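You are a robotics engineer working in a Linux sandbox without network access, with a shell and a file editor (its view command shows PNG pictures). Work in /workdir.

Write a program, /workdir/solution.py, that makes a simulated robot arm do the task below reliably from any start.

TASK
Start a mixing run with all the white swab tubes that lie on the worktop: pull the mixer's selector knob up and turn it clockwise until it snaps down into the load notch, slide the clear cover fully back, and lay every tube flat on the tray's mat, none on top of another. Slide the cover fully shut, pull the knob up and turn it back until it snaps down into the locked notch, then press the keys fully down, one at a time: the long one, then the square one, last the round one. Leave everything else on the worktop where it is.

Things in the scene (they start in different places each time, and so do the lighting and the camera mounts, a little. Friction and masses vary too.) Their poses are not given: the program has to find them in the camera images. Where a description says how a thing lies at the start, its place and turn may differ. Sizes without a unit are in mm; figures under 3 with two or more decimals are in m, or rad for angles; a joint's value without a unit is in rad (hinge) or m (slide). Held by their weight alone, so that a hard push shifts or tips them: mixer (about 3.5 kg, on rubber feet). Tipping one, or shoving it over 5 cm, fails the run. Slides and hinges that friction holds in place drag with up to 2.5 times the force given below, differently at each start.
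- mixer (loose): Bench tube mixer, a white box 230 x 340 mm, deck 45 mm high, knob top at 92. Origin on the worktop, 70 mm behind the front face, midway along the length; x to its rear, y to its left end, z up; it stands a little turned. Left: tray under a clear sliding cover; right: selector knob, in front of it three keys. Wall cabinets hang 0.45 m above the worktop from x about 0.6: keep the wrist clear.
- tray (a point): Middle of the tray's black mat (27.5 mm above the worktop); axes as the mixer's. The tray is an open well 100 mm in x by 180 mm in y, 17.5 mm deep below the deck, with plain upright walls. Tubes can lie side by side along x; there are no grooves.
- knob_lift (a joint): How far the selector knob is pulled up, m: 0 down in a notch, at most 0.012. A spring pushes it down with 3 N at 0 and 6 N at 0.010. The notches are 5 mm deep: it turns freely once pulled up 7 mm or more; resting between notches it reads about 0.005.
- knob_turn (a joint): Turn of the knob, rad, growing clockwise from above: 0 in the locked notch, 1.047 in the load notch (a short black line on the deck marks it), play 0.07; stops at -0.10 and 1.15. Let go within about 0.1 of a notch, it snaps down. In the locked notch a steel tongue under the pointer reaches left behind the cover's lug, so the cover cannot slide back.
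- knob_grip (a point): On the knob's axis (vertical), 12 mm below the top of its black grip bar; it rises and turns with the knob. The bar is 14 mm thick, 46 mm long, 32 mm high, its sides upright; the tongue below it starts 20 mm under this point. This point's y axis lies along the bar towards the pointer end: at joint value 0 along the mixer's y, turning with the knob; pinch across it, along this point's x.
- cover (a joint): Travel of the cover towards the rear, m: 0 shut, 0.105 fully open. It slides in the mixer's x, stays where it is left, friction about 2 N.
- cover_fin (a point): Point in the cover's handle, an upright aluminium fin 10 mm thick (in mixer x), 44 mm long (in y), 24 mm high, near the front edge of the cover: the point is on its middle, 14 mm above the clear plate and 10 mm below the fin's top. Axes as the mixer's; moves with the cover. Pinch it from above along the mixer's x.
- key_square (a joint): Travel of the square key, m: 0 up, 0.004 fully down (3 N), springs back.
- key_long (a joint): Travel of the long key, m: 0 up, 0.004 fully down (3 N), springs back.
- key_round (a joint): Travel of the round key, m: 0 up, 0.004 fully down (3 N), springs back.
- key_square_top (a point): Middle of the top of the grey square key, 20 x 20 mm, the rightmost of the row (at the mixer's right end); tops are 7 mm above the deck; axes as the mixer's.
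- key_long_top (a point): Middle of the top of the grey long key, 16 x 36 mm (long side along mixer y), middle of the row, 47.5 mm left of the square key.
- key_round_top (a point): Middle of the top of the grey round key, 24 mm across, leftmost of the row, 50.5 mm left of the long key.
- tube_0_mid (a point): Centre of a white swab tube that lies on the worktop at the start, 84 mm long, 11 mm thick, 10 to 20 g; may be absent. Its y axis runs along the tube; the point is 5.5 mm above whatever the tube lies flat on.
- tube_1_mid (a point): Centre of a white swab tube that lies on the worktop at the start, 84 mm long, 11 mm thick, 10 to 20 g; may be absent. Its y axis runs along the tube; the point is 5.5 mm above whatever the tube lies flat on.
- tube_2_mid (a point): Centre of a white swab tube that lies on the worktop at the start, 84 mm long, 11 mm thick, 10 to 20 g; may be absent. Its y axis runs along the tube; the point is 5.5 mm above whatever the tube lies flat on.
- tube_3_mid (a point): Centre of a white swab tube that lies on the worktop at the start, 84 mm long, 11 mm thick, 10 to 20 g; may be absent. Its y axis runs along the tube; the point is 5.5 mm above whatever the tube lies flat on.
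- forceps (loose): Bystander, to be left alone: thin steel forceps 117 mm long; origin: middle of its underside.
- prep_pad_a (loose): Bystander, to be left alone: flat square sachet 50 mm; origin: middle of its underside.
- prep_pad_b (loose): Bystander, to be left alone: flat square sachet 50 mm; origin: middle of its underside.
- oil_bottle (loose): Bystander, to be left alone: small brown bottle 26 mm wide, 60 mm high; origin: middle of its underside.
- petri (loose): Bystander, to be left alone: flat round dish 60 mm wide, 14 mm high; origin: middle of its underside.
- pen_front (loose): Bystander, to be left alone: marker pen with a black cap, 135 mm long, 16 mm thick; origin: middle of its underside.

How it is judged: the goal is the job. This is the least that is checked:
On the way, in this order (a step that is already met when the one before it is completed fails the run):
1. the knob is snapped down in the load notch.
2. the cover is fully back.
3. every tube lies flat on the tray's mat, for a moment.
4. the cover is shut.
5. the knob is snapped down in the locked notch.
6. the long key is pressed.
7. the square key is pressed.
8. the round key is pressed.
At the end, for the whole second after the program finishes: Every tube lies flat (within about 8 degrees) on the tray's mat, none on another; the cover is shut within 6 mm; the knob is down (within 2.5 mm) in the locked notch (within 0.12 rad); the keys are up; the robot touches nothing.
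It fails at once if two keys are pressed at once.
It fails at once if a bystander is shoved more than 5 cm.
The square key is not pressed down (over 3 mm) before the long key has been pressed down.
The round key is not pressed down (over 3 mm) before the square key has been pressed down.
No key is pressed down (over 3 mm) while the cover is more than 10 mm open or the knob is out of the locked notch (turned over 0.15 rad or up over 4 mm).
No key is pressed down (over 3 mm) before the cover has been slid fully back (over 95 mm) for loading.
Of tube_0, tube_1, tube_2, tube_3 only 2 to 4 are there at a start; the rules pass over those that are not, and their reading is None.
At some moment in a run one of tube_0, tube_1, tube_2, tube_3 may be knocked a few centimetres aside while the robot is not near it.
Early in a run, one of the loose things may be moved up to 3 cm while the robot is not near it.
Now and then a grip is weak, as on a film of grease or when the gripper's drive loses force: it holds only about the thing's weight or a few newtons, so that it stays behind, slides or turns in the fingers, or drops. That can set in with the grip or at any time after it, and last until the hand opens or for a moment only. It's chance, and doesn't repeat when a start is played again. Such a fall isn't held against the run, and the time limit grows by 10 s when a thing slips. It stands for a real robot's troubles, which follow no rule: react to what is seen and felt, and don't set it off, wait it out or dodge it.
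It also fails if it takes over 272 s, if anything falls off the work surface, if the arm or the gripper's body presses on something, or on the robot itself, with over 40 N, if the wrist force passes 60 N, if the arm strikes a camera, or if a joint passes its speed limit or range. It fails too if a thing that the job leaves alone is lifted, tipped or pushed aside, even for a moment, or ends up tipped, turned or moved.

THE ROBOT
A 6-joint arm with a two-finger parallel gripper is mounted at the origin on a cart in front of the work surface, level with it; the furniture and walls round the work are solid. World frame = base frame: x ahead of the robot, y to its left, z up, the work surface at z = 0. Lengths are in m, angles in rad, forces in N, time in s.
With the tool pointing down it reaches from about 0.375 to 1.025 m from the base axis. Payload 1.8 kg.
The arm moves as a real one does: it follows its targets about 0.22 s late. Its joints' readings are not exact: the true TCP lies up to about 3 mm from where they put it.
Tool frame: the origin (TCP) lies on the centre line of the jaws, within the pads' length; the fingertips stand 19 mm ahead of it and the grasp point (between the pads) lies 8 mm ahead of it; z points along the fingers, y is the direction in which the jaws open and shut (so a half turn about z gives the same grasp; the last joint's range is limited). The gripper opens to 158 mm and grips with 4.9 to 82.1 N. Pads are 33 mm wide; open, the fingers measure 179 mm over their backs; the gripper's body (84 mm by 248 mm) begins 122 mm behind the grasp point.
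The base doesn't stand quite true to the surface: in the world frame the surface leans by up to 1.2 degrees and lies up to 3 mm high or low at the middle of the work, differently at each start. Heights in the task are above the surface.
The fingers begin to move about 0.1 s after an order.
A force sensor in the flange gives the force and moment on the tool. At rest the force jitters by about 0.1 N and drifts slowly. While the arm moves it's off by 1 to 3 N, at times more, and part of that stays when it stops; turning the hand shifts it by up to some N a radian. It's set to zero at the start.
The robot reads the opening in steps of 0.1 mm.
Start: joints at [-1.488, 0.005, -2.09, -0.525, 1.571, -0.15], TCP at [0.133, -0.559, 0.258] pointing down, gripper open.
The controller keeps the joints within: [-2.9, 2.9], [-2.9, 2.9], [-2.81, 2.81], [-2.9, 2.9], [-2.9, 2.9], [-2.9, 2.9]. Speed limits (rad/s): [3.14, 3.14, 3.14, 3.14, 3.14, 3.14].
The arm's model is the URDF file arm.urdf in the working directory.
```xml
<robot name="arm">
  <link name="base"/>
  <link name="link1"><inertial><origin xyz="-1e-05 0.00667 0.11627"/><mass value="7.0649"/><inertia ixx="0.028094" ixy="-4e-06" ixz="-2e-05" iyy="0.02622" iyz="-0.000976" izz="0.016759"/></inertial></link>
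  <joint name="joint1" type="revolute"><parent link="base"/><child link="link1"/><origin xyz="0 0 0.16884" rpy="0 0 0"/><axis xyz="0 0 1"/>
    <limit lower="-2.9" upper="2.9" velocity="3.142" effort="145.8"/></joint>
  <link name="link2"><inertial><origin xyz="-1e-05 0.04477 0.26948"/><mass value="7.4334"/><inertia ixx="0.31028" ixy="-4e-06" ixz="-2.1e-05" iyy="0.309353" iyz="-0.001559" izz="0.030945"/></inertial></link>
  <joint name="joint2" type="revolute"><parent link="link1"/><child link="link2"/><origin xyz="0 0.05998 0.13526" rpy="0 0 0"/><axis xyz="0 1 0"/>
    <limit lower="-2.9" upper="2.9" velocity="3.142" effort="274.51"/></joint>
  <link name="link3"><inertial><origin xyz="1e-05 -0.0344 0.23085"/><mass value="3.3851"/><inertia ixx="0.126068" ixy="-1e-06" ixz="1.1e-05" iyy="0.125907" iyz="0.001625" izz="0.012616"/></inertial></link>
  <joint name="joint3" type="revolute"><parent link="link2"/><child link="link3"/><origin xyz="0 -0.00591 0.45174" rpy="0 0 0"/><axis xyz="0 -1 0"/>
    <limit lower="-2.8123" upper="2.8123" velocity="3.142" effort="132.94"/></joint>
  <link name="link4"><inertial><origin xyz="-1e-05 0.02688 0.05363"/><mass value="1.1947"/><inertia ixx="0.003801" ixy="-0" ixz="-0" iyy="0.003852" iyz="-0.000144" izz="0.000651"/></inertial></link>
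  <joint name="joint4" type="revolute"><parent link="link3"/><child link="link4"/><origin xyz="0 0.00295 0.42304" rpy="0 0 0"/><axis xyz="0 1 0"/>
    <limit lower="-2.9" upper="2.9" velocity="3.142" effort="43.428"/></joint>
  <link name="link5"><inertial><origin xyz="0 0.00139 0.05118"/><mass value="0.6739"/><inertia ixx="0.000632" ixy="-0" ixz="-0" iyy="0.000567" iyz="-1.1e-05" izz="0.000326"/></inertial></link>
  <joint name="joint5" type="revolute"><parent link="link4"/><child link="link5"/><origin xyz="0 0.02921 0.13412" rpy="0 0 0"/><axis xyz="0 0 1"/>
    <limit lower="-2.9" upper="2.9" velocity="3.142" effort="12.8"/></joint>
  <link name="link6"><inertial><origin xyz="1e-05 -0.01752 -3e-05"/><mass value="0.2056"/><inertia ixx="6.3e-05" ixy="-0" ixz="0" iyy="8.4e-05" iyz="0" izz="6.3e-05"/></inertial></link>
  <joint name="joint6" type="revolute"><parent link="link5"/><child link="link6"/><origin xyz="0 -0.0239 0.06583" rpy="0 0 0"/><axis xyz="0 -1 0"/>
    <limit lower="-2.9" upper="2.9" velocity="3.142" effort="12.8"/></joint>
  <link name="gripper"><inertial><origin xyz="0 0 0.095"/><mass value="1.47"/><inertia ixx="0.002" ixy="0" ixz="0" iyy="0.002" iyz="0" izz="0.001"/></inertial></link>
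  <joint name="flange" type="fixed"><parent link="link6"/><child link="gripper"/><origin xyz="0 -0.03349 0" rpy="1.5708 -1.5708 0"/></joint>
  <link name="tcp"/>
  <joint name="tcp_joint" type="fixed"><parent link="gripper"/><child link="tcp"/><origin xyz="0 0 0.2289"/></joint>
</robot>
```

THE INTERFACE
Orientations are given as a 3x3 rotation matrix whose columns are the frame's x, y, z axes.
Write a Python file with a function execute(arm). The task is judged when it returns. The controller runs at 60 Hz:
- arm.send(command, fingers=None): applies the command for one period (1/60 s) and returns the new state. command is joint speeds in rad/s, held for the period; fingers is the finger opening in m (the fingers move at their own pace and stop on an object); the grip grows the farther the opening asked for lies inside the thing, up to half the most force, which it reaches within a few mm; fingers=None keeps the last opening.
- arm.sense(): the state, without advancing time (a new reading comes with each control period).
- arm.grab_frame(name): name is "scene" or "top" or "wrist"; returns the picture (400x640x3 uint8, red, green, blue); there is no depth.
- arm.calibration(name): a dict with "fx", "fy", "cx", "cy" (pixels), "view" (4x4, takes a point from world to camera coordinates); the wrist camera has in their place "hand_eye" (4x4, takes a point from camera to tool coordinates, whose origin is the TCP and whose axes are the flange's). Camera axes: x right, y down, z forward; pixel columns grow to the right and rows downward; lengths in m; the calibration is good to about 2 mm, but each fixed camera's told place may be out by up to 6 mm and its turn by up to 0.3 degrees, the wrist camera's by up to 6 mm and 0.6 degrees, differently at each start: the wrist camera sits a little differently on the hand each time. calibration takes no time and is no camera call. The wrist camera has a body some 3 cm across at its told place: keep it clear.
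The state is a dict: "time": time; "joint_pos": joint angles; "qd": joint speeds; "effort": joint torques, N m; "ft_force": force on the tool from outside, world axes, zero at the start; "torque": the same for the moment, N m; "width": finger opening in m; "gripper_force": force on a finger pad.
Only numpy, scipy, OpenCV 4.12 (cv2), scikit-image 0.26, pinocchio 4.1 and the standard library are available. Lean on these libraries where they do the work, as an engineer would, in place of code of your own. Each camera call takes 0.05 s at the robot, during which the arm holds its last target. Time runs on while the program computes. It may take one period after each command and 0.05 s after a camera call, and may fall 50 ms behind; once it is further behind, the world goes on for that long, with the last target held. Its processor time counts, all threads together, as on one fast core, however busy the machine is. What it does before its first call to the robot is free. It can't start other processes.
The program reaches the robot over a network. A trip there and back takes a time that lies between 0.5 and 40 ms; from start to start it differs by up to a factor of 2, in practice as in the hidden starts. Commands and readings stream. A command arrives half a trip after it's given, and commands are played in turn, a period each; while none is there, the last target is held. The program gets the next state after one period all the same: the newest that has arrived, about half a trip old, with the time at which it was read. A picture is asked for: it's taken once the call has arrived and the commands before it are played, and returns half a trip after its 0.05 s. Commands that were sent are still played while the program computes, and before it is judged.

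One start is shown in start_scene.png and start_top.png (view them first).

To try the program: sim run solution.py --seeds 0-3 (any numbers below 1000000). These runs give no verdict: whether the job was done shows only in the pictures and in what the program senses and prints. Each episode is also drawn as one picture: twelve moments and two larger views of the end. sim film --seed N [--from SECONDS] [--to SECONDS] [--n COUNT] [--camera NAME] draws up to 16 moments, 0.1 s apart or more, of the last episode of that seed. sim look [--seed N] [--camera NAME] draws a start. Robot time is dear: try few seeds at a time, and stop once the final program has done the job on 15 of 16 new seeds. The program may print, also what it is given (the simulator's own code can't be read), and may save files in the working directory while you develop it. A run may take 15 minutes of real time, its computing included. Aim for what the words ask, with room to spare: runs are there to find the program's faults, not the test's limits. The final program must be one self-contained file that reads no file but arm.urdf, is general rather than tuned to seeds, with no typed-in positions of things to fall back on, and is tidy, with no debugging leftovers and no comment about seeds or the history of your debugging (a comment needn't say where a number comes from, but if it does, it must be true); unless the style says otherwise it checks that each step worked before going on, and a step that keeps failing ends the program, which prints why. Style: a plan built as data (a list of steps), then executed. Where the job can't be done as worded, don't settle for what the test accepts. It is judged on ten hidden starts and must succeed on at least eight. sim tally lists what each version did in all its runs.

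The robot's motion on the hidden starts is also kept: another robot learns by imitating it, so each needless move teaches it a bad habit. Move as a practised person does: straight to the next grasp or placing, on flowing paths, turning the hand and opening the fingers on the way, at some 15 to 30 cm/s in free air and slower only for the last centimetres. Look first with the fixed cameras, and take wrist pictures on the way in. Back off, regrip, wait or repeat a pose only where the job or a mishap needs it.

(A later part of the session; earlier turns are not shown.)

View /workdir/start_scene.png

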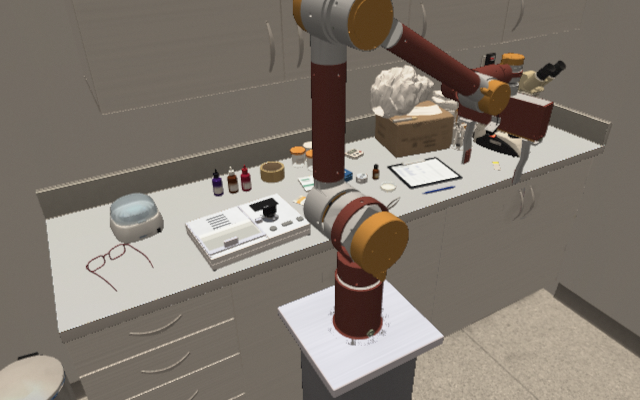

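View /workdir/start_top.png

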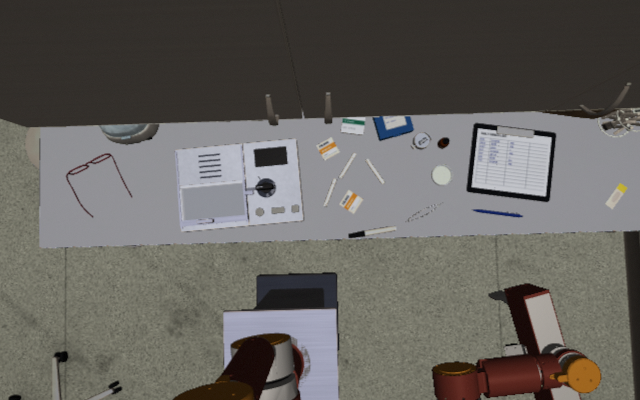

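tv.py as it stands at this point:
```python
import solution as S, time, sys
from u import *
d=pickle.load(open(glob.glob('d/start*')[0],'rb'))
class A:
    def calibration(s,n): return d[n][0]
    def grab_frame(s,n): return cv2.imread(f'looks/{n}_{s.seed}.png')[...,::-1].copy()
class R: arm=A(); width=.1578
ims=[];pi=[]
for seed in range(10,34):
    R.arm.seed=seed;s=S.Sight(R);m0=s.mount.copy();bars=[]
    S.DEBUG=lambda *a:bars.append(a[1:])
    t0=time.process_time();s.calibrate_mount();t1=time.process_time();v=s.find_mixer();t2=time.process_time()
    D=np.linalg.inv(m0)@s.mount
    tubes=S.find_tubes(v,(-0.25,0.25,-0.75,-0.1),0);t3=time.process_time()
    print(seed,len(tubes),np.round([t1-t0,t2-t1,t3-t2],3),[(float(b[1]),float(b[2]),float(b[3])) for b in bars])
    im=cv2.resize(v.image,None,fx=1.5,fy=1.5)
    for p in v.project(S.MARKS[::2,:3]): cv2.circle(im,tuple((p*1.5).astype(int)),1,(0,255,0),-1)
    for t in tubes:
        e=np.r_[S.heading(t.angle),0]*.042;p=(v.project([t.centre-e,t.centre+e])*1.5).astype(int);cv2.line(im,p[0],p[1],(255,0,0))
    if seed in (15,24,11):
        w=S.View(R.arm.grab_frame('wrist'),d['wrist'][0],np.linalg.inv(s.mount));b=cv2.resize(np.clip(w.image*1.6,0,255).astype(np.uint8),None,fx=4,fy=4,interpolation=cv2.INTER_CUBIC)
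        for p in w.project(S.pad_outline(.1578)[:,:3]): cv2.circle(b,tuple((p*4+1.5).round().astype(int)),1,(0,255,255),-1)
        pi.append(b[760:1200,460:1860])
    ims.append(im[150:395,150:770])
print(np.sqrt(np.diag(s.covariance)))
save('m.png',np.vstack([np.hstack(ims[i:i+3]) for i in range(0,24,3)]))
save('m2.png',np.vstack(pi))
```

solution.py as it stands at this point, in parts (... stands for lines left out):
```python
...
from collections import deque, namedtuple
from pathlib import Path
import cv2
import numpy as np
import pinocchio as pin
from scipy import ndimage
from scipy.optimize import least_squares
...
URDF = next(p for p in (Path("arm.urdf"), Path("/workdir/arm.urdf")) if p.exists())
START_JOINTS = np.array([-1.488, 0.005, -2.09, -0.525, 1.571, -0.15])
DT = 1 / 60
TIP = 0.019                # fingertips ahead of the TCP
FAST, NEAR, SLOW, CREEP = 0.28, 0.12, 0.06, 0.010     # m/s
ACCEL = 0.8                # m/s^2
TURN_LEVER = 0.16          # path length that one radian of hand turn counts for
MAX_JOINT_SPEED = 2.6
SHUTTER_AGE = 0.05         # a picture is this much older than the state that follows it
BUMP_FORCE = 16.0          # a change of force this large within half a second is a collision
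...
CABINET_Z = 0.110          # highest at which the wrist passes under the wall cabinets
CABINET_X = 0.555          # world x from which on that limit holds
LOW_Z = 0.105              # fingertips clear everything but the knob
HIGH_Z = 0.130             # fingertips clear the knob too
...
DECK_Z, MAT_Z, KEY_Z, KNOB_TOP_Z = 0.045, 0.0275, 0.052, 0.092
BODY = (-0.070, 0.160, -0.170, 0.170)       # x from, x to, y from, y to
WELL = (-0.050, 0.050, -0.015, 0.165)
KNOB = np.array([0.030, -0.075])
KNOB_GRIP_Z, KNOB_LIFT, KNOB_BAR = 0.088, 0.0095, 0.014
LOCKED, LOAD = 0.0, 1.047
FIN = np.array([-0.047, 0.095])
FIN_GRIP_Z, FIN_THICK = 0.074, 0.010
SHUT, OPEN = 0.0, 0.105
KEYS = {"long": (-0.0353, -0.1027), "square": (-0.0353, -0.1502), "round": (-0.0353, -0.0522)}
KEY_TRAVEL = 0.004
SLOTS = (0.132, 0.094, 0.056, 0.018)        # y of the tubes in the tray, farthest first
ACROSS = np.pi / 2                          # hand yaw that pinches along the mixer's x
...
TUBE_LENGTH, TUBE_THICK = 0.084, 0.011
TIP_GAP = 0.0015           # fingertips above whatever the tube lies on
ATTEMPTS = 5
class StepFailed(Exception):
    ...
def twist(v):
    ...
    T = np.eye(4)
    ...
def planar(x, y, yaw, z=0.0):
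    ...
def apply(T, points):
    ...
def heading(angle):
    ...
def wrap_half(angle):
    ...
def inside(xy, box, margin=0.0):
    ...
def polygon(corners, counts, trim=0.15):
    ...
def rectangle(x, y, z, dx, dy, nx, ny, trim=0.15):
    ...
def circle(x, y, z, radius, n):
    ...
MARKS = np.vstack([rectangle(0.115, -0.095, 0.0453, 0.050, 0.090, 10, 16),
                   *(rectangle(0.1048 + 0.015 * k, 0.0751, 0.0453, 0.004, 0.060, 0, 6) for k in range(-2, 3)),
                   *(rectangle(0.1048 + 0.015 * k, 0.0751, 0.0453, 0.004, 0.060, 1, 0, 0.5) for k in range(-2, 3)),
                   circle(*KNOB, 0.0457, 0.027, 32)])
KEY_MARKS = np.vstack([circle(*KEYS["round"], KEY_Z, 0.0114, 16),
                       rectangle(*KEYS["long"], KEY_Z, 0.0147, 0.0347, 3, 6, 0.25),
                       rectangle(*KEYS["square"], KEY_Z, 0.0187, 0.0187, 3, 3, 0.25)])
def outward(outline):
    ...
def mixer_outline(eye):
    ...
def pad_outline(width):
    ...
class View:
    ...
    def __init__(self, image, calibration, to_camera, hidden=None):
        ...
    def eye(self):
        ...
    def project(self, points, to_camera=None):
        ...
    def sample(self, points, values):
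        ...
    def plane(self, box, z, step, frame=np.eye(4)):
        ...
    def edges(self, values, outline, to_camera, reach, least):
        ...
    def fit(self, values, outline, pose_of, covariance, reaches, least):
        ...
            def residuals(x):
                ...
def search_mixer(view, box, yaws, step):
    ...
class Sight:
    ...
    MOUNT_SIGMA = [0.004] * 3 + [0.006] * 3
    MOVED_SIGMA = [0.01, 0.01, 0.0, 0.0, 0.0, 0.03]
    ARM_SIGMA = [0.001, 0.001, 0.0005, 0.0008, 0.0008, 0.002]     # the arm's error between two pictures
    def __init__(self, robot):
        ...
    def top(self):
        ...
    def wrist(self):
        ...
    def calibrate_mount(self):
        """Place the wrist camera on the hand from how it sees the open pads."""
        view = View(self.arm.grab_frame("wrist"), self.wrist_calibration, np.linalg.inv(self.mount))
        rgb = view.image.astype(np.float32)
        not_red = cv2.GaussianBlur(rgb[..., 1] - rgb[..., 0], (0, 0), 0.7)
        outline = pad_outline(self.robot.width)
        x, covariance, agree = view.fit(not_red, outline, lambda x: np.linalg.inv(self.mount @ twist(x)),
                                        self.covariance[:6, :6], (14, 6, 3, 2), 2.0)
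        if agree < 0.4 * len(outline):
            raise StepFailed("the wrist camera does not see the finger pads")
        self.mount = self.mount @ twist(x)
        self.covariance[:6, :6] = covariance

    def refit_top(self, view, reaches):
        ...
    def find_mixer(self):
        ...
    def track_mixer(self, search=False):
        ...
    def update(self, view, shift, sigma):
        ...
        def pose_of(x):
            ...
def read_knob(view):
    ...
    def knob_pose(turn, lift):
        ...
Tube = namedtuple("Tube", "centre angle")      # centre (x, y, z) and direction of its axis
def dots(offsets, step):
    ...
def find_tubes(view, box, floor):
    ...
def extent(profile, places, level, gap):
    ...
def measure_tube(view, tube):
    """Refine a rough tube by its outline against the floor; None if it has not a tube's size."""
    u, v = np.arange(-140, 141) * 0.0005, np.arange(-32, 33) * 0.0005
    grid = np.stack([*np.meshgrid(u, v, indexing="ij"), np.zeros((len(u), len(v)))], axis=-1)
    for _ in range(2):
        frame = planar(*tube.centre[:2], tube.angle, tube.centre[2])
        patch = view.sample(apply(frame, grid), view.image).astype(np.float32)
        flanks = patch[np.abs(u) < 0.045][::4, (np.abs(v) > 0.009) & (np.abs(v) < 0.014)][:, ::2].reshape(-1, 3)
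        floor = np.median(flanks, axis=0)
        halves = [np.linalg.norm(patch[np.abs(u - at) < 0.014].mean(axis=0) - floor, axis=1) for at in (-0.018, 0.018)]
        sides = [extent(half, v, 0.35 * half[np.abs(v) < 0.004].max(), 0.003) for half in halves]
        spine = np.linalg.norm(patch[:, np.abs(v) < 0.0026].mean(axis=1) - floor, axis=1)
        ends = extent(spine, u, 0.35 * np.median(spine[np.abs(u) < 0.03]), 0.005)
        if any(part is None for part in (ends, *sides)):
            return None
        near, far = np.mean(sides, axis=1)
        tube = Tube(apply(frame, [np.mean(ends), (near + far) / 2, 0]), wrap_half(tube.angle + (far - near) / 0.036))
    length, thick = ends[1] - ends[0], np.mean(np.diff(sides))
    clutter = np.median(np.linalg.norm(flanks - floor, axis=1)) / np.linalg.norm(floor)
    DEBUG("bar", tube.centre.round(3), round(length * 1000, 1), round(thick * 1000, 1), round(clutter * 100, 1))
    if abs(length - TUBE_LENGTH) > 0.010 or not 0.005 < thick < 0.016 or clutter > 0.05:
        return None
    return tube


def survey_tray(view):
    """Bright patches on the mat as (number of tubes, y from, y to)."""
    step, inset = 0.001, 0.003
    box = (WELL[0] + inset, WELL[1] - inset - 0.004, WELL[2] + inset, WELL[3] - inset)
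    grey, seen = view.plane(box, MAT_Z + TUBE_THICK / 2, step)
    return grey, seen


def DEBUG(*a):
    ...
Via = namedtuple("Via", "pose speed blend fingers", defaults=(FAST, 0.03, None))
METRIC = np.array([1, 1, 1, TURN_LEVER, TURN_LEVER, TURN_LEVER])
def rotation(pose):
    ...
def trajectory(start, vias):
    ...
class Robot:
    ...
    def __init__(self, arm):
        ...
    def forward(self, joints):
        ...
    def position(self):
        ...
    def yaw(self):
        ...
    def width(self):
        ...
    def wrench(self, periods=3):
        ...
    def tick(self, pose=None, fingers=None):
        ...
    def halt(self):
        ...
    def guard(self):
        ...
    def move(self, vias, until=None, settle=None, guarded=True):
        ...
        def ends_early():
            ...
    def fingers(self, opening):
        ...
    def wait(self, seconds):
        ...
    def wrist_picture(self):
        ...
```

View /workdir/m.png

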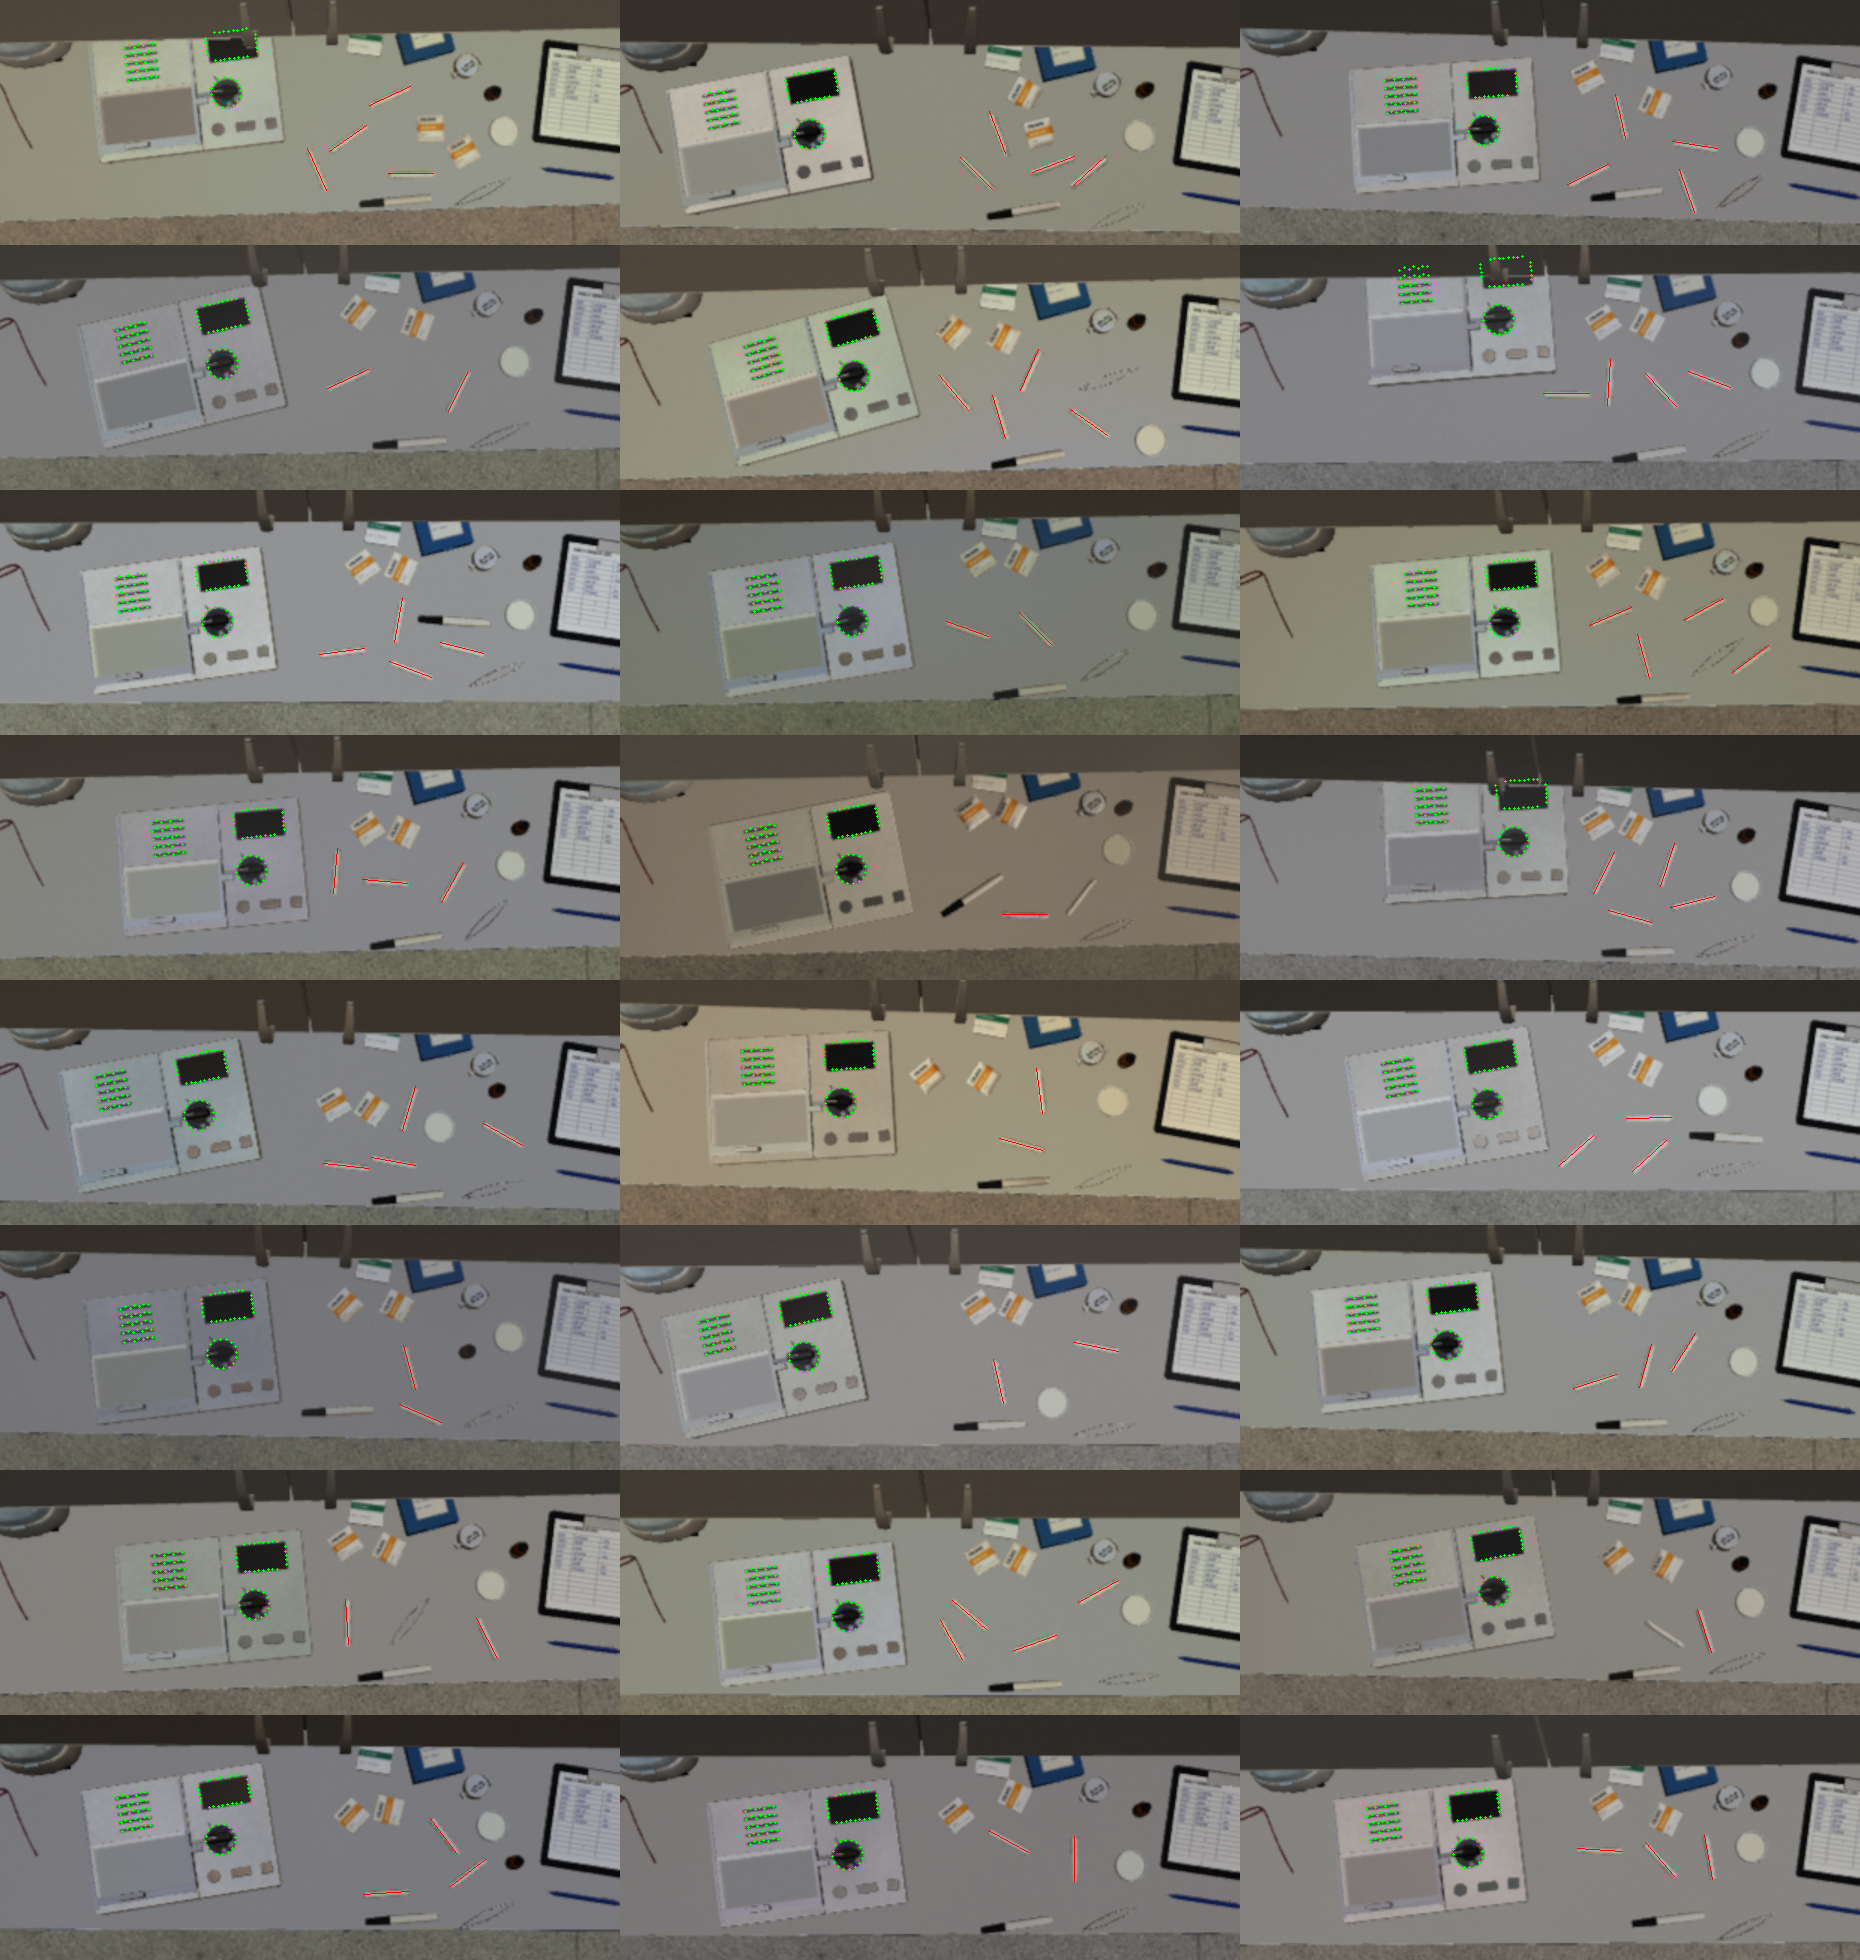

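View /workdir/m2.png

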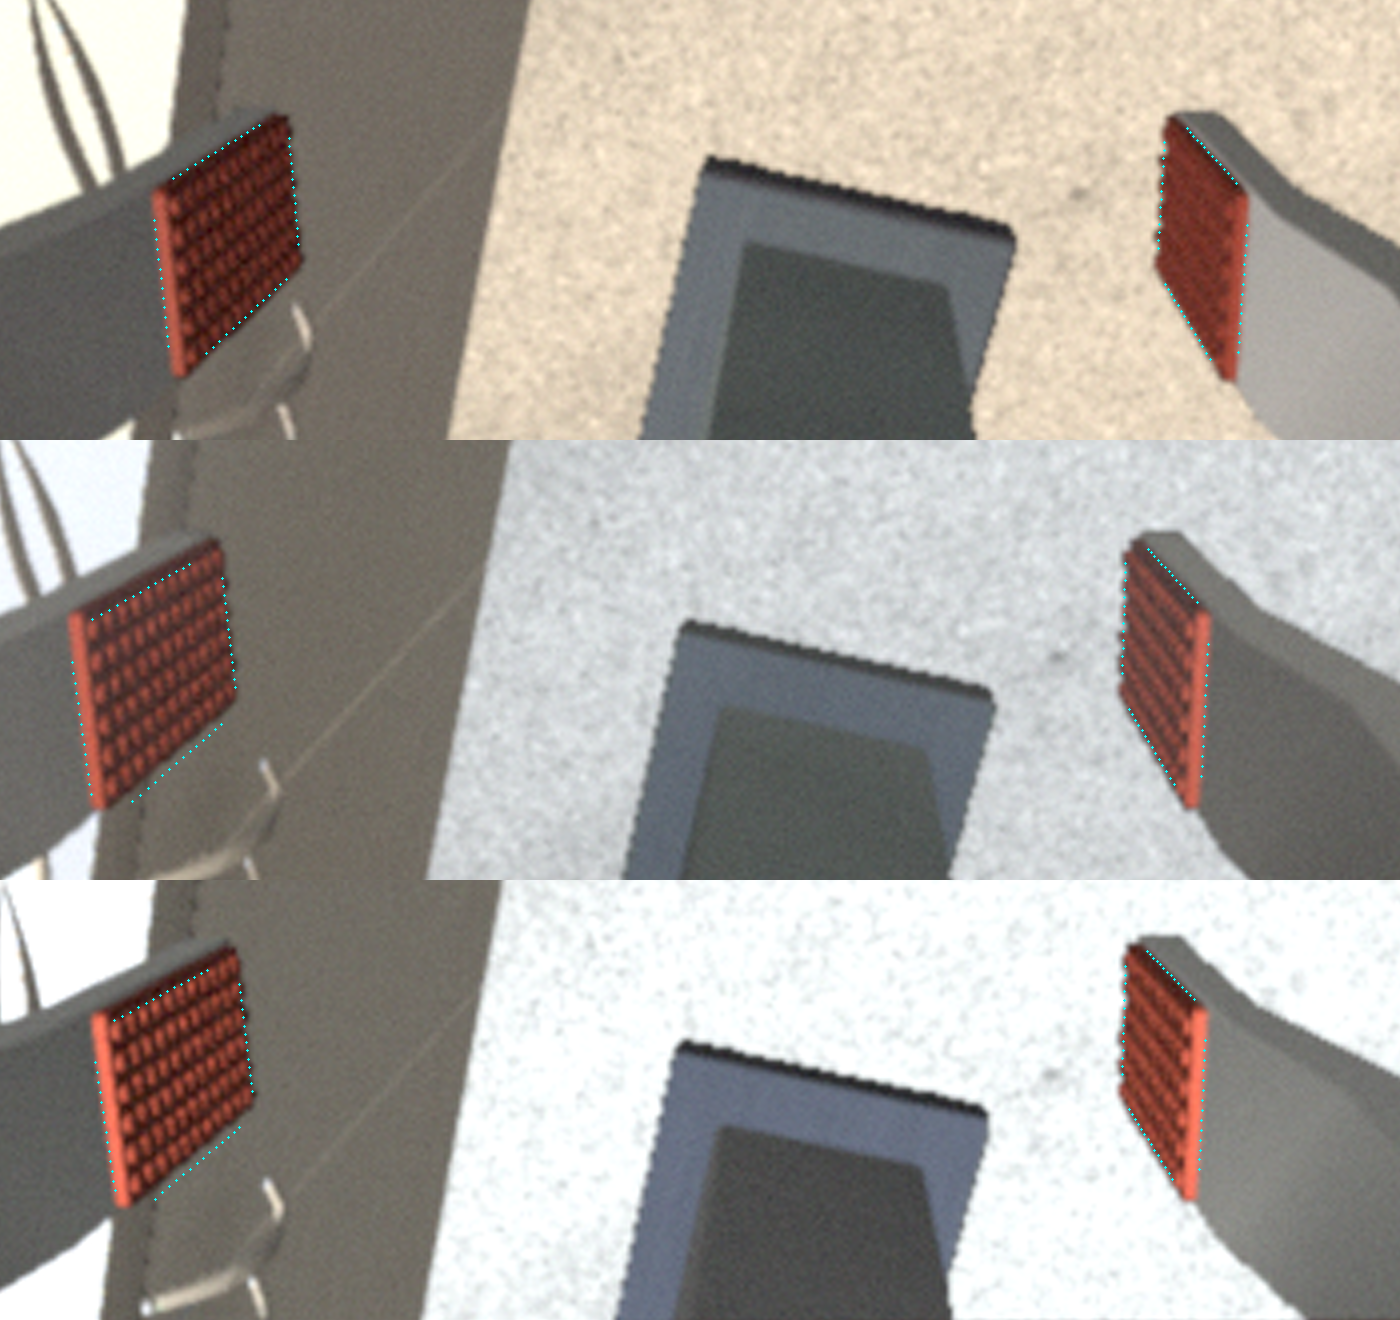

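```bash
cd /workdir; python - <<'E'
s=open('solution.py').read()
a=s.index('        floor = np.median(flanks');b=s.index('def survey_tray')
s=s[:a]+'''        floor = np.median(flanks, axis=0)
        clutter = np.median(np.linalg.norm(flanks - floor, axis=1)) / (np.linalg.norm(floor) + 50)
        if clutter > 0.03:
            return None
        halves = [np.linalg.norm(patch[np.abs(u - at) < 0.014].mean(axis=0) - floor, axis=1) for at in (-0.018, 0.018)]
        sides = [extent(half, v, 0.35 * half[np.abs(v) < 0.004].max(), 0.003) for half in halves]
        differs = np.linalg.norm(cv2.blur(patch, (3, 3)) - floor, axis=2)
        spine = differs[:, np.abs(v) < 0.0046].mean(axis=1) - np.minimum(*(
            differs[:, np.abs(v - side) < 0.0016].mean(axis=1) for side in (-0.011, 0.011)))
        ends = extent(spine, u, 0.35 * np.median(spine[np.abs(u) < 0.03]), 0.003)
        if any(part is None for part in (ends, *sides)):
            return None
        near, far = np.mean(sides, axis=1)
        tube = Tube(apply(frame, [np.mean(ends), (near + far) / 2, 0]), wrap_half(tube.angle + (far - near) / 0.036))
    length, thick = ends[1] - ends[0], np.mean(np.diff(sides))
    DEBUG("bar", tube.centre.round(3), round(length * 1000, 1), round(thick * 1000, 1), round(float(clutter) * 100, 1))
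    return tube if 0.072 < length < 0.100 and 0.005 < thick < 0.0145 else None


'''+s[b:]
s=s.replace('''        not_red = cv2.GaussianBlur(rgb[..., 1] - rgb[..., 0], (0, 0), 0.7)
''','''        rgb = cv2.GaussianBlur(rgb, (0, 0), 0.6)
        not_red = -100 * np.clip((rgb[..., 0] - rgb[..., 1]) / (rgb[..., 0] + rgb[..., 1] + 5), 0.08, 0.30)
''')
s=s.replace("        self.mount = self.mount @ twist(x)\n","        DEBUG('pads', agree, 0,0,0)\n        self.mount = self.mount @ twist(x)\n")
open('solution.py','w').write(s)
s=open('tv.py').read()
s=s.replace("print(seed,len(tubes),np.round([t1-t0,t2-t1,t3-t2],3),","print(seed,bars.pop(0)[0],(D[:3,3]*1000).round(1),(S.pin.log3(D[:3,:3].copy())*1000).round(1),len(tubes),")
s+='''
print('BA: 1.9 -.6 .5 2.4 2.3 5.5 | -1.6 4.2 -3.6 2.4 -.6 7.2 | -2.6 1.8 2.9 3.7 4.1 3.6 | -2.4 -2.4 -1.4 .3 -3.4 -4.5   (rot +3 x, -1.6 y from the principal point)')
for f in sorted(glob.glob('d/p1*'))+sorted(glob.glob('d/p2*')):
    e=pickle.load(open(f,'rb'));R.arm.grab_frame=lambda n:e[n][1];s=S.Sight(R);s.calibrate_mount();D=np.linalg.inv(m0)@s.mount
    b=m0@S.twist(np.zeros(6))
    print((D[:3,3]*1000).round(1),(S.pin.log3(D[:3,:3].copy())*1000).round(1))
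'''
open('tv.py','w').write(s)
E
OMP_NUM_THREADS=1 python tv.py
```

View /workdir/m2.png

```text
10 111 [ 1.9 -1.6 -3.2] [0.9 0.4 6.1] 4 [(85.0, 10.8, 0.5), (80.0, 7.3, 0.5), (81.0, 7.0, 0.5), (83.0, 7.5, 0.5), (124.0, 16.2, 1.0), (61.5, 14.8, 1.3)]
11 110 [-0.8 -3.5 -2.6] [ -0.5 -15.6  -0.2] 4 [(85.0, 9.0, 0.4), (84.0, 11.5, 0.4), (82.5, 7.5, 0.4), (83.0, 7.0, 0.5), (124.0, 15.8, 1.1), (12.5, 25.0, 2.1), (59.0, 14.3, 1.1)]
12 111 [-1.3  1.3  5. ] [-0.8 -0.6  0.3] 4 [(81.5, 8.5, 0.4), (83.5, 8.5, 0.5), (81.0, 8.5, 0.4), (81.0, 8.2, 0.5), (126.5, 14.3, 0.9)]
13 94 [-4.  -0.5  3.1] [-3.  -7.4 -1.6] 2 [(125.5, 14.5, 0.9), (85.5, 7.8, 0.4), (84.0, 8.0, 0.5), (62.0, 15.5, 1.6), (62.0, 15.5, 1.6), (53.0, 23.2, 0.9), (33.5, 27.3, 1.8)]
14 106 [-3.8 -1.9  0.7] [-0.2  2.5  3.2] 4 [(83.0, 10.8, 0.7), (82.5, 7.0, 0.7), (89.0, 7.3, 0.5), (81.5, 11.5, 0.7), (127.5, 15.2, 1.0), (68.0, 14.5, 1.0), (64.0, 14.8, 1.0)]
15 106 [3.4 0.7 4.5] [4.1 0.6 1.5] 4 [(85.5, 9.0, 0.4), (84.0, 8.8, 0.4), (85.0, 9.0, 0.5), (85.0, 8.2, 0.4), (106.0, 6.2, 1.7)]
16 93 [ 0.9 -2.4  3.1] [ 2.2 -9.6  4. ] 4 [(83.5, 8.2, 0.3), (82.5, 8.0, 0.5), (82.0, 8.0, 0.3), (81.0, 8.5, 0.3), (124.5, 16.5, 1.0), (63.5, 16.0, 1.2), (41.5, 25.5, 2.1)]
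17 111 [0.7 2.5 5.7] [ -3.  -10.4  -4.3] 2 [(83.5, 8.2, 0.6), (123.5, 16.8, 1.5), (85.0, 8.2, 0.5), (62.5, 16.0, 2.3), (41.0, 15.0, 1.6)]
18 111 [-3.  -3.7  3.6] [-0.3 -1.  -3.3] 4 [(79.0, 8.2, 0.5), (81.5, 6.8, 0.4), (84.0, 6.5, 0.5), (81.0, 10.8, 0.5)]
19 109 [-0.  -1.7  0.4] [-6.8  3.1 -6. ] 3 [(80.5, 9.5, 0.5), (84.5, 8.0, 0.4), (108.0, 15.8, 0.8), (84.0, 8.0, 0.4)]
20 103 [-2.9  0.9  2.2] [3.8 3.  5.4] 3 [(125.0, 16.5, 0.6), (83.0, 12.5, 0.5), (86.0, 11.2, 0.6), (85.5, 17.0, 1.6), (96.5, 8.0, 0.8), (38.5, 19.0, 1.6), (97.5, 16.2, 0.8)]
21 111 [0.1 1.8 3. ] [ -2.  -13.3   1.3] 4 [(85.0, 8.5, 0.4), (81.0, 8.5, 0.5), (82.0, 8.5, 0.5), (82.5, 8.5, 0.4), (124.0, 14.8, 0.8), (135.5, 8.2, 1.8)]
22 111 [-1.4 -1.3 -1.4] [-3.6 -7.4  6.3] 4 [(82.0, 8.5, 0.4), (82.5, 8.5, 0.4), (82.0, 8.2, 0.4), (124.5, 15.5, 0.9), (82.0, 8.5, 0.5), (57.0, 16.0, 1.8), (57.5, 15.5, 1.3), (41.5, 20.0, 1.9)]
23 111 [-1.4 -1.3  4.6] [ 4.6 -7.1 -1.6] 2 [(82.0, 7.3, 0.5), (84.5, 6.5, 0.3), (57.0, 15.3, 0.9)]
24 108 [3.4 4.6 0.5] [-5.4 -3.2  5. ] 3 [(83.0, 11.2, 0.3), (127.0, 16.0, 1.0), (83.0, 9.0, 0.3), (84.0, 9.3, 0.5), (62.0, 16.5, 2.7), (29.5, 13.8, 1.8)]
25 111 [ 2.8 -2.8  0.7] [-5.4 -2.2  6.6] 2 [(83.5, 8.2, 0.6), (81.0, 8.2, 0.4), (126.0, 15.8, 0.7), (63.5, 15.3, 1.3), (41.0, 22.8, 1.4)]
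26 111 [-1.5 -3.7  0.9] [ 3.3  3.1 -3.7] 2 [(84.0, 8.5, 0.3), (83.5, 8.8, 0.5), (124.5, 15.0, 0.6), (65.0, 16.0, 1.8), (63.5, 15.3, 1.5), (41.5, 18.8, 1.7), (32.0, 27.3, 1.4), (47.5, 26.5, 2.1), (42.0, 19.8, 2.4)]
27 110 [-3.9  1.1 -1.2] [ -3.7 -10.5   2.5] 3 [(81.5, 10.8, 0.5), (81.0, 7.0, 0.3), (122.0, 15.2, 1.0), (81.5, 9.3, 0.4), (63.5, 22.3, 3.0)]
28 108 [ 2.   2.8 -0.6] [-7.9 -7.6  1.1] 2 [(85.5, 8.8, 0.4), (124.5, 15.3, 1.1), (81.5, 10.2, 0.5)]
29 111 [-2.  -3.   2.5] [ 0.  -1.8 10.4] 4 [(83.5, 8.0, 0.5), (82.5, 7.8, 0.3), (83.0, 7.8, 0.5), (83.0, 8.0, 0.3), (109.5, 16.0, 0.8), (62.0, 15.3, 1.1), (28.0, 13.5, 2.0)]
30 110 [-2.3 -3.  -2.3] [-8.5  2.3  4.1] 2 [(105.0, 13.8, 0.6), (83.5, 12.8, 0.4), (85.5, 11.5, 0.5), (67.5, 16.5, 1.9), (34.0, 18.0, 1.9)]
31 112 [-3.6  2.9  2.5] [ -2.6 -15.9  -5.7] 3 [(83.0, 11.8, 0.5), (81.5, 8.5, 0.4), (82.0, 7.5, 0.5), (124.0, 17.2, 0.9), (62.0, 16.0, 1.5)]
32 112 [-2.   0.5  3.5] [ 0.7  2.8 -6.5] 2 [(83.5, 8.8, 0.4), (83.0, 9.5, 0.4), (127.5, 16.0, 0.7), (64.0, 16.5, 2.4)]
33 111 [-2.8  5.6  1.1] [-4.1  2.5 -4.9] 3 [(82.5, 9.5, 0.4), (127.0, 14.8, 0.8), (82.0, 12.5, 0.4), (84.5, 7.8, 0.4), (126.0, 7.8, 0.7), (61.0, 16.0, 1.6), (60.0, 16.5, 2.1), (39.5, 25.2, 1.8)]
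[0.0007 0.001  0.0002 0.0046 0.0028 0.0013 0.01   0.01   0.005  0.015  0.015  0.03  ]
BA: 1.9 -.6 .5 2.4 2.3 5.5 | -1.6 4.2 -3.6 2.4 -.6 7.2 | -2.6 1.8 2.9 3.7 4.1 3.6 | -2.4 -2.4 -1.4 .3 -3.4 -4.5   (rot +3 x, -1.6 y from the principal point)
[ 3.3 -1.3  0.9] [ 2.6 -4.8  6.8]
[-0.3  2.8 -3.2] [-0.7 -7.2  9.1]
[-2.2  0.6  3. ] [1.9 0.9 3.3]
[-0.7 -3.7 -0.9] [ -1.9 -12.   -2.9]
```

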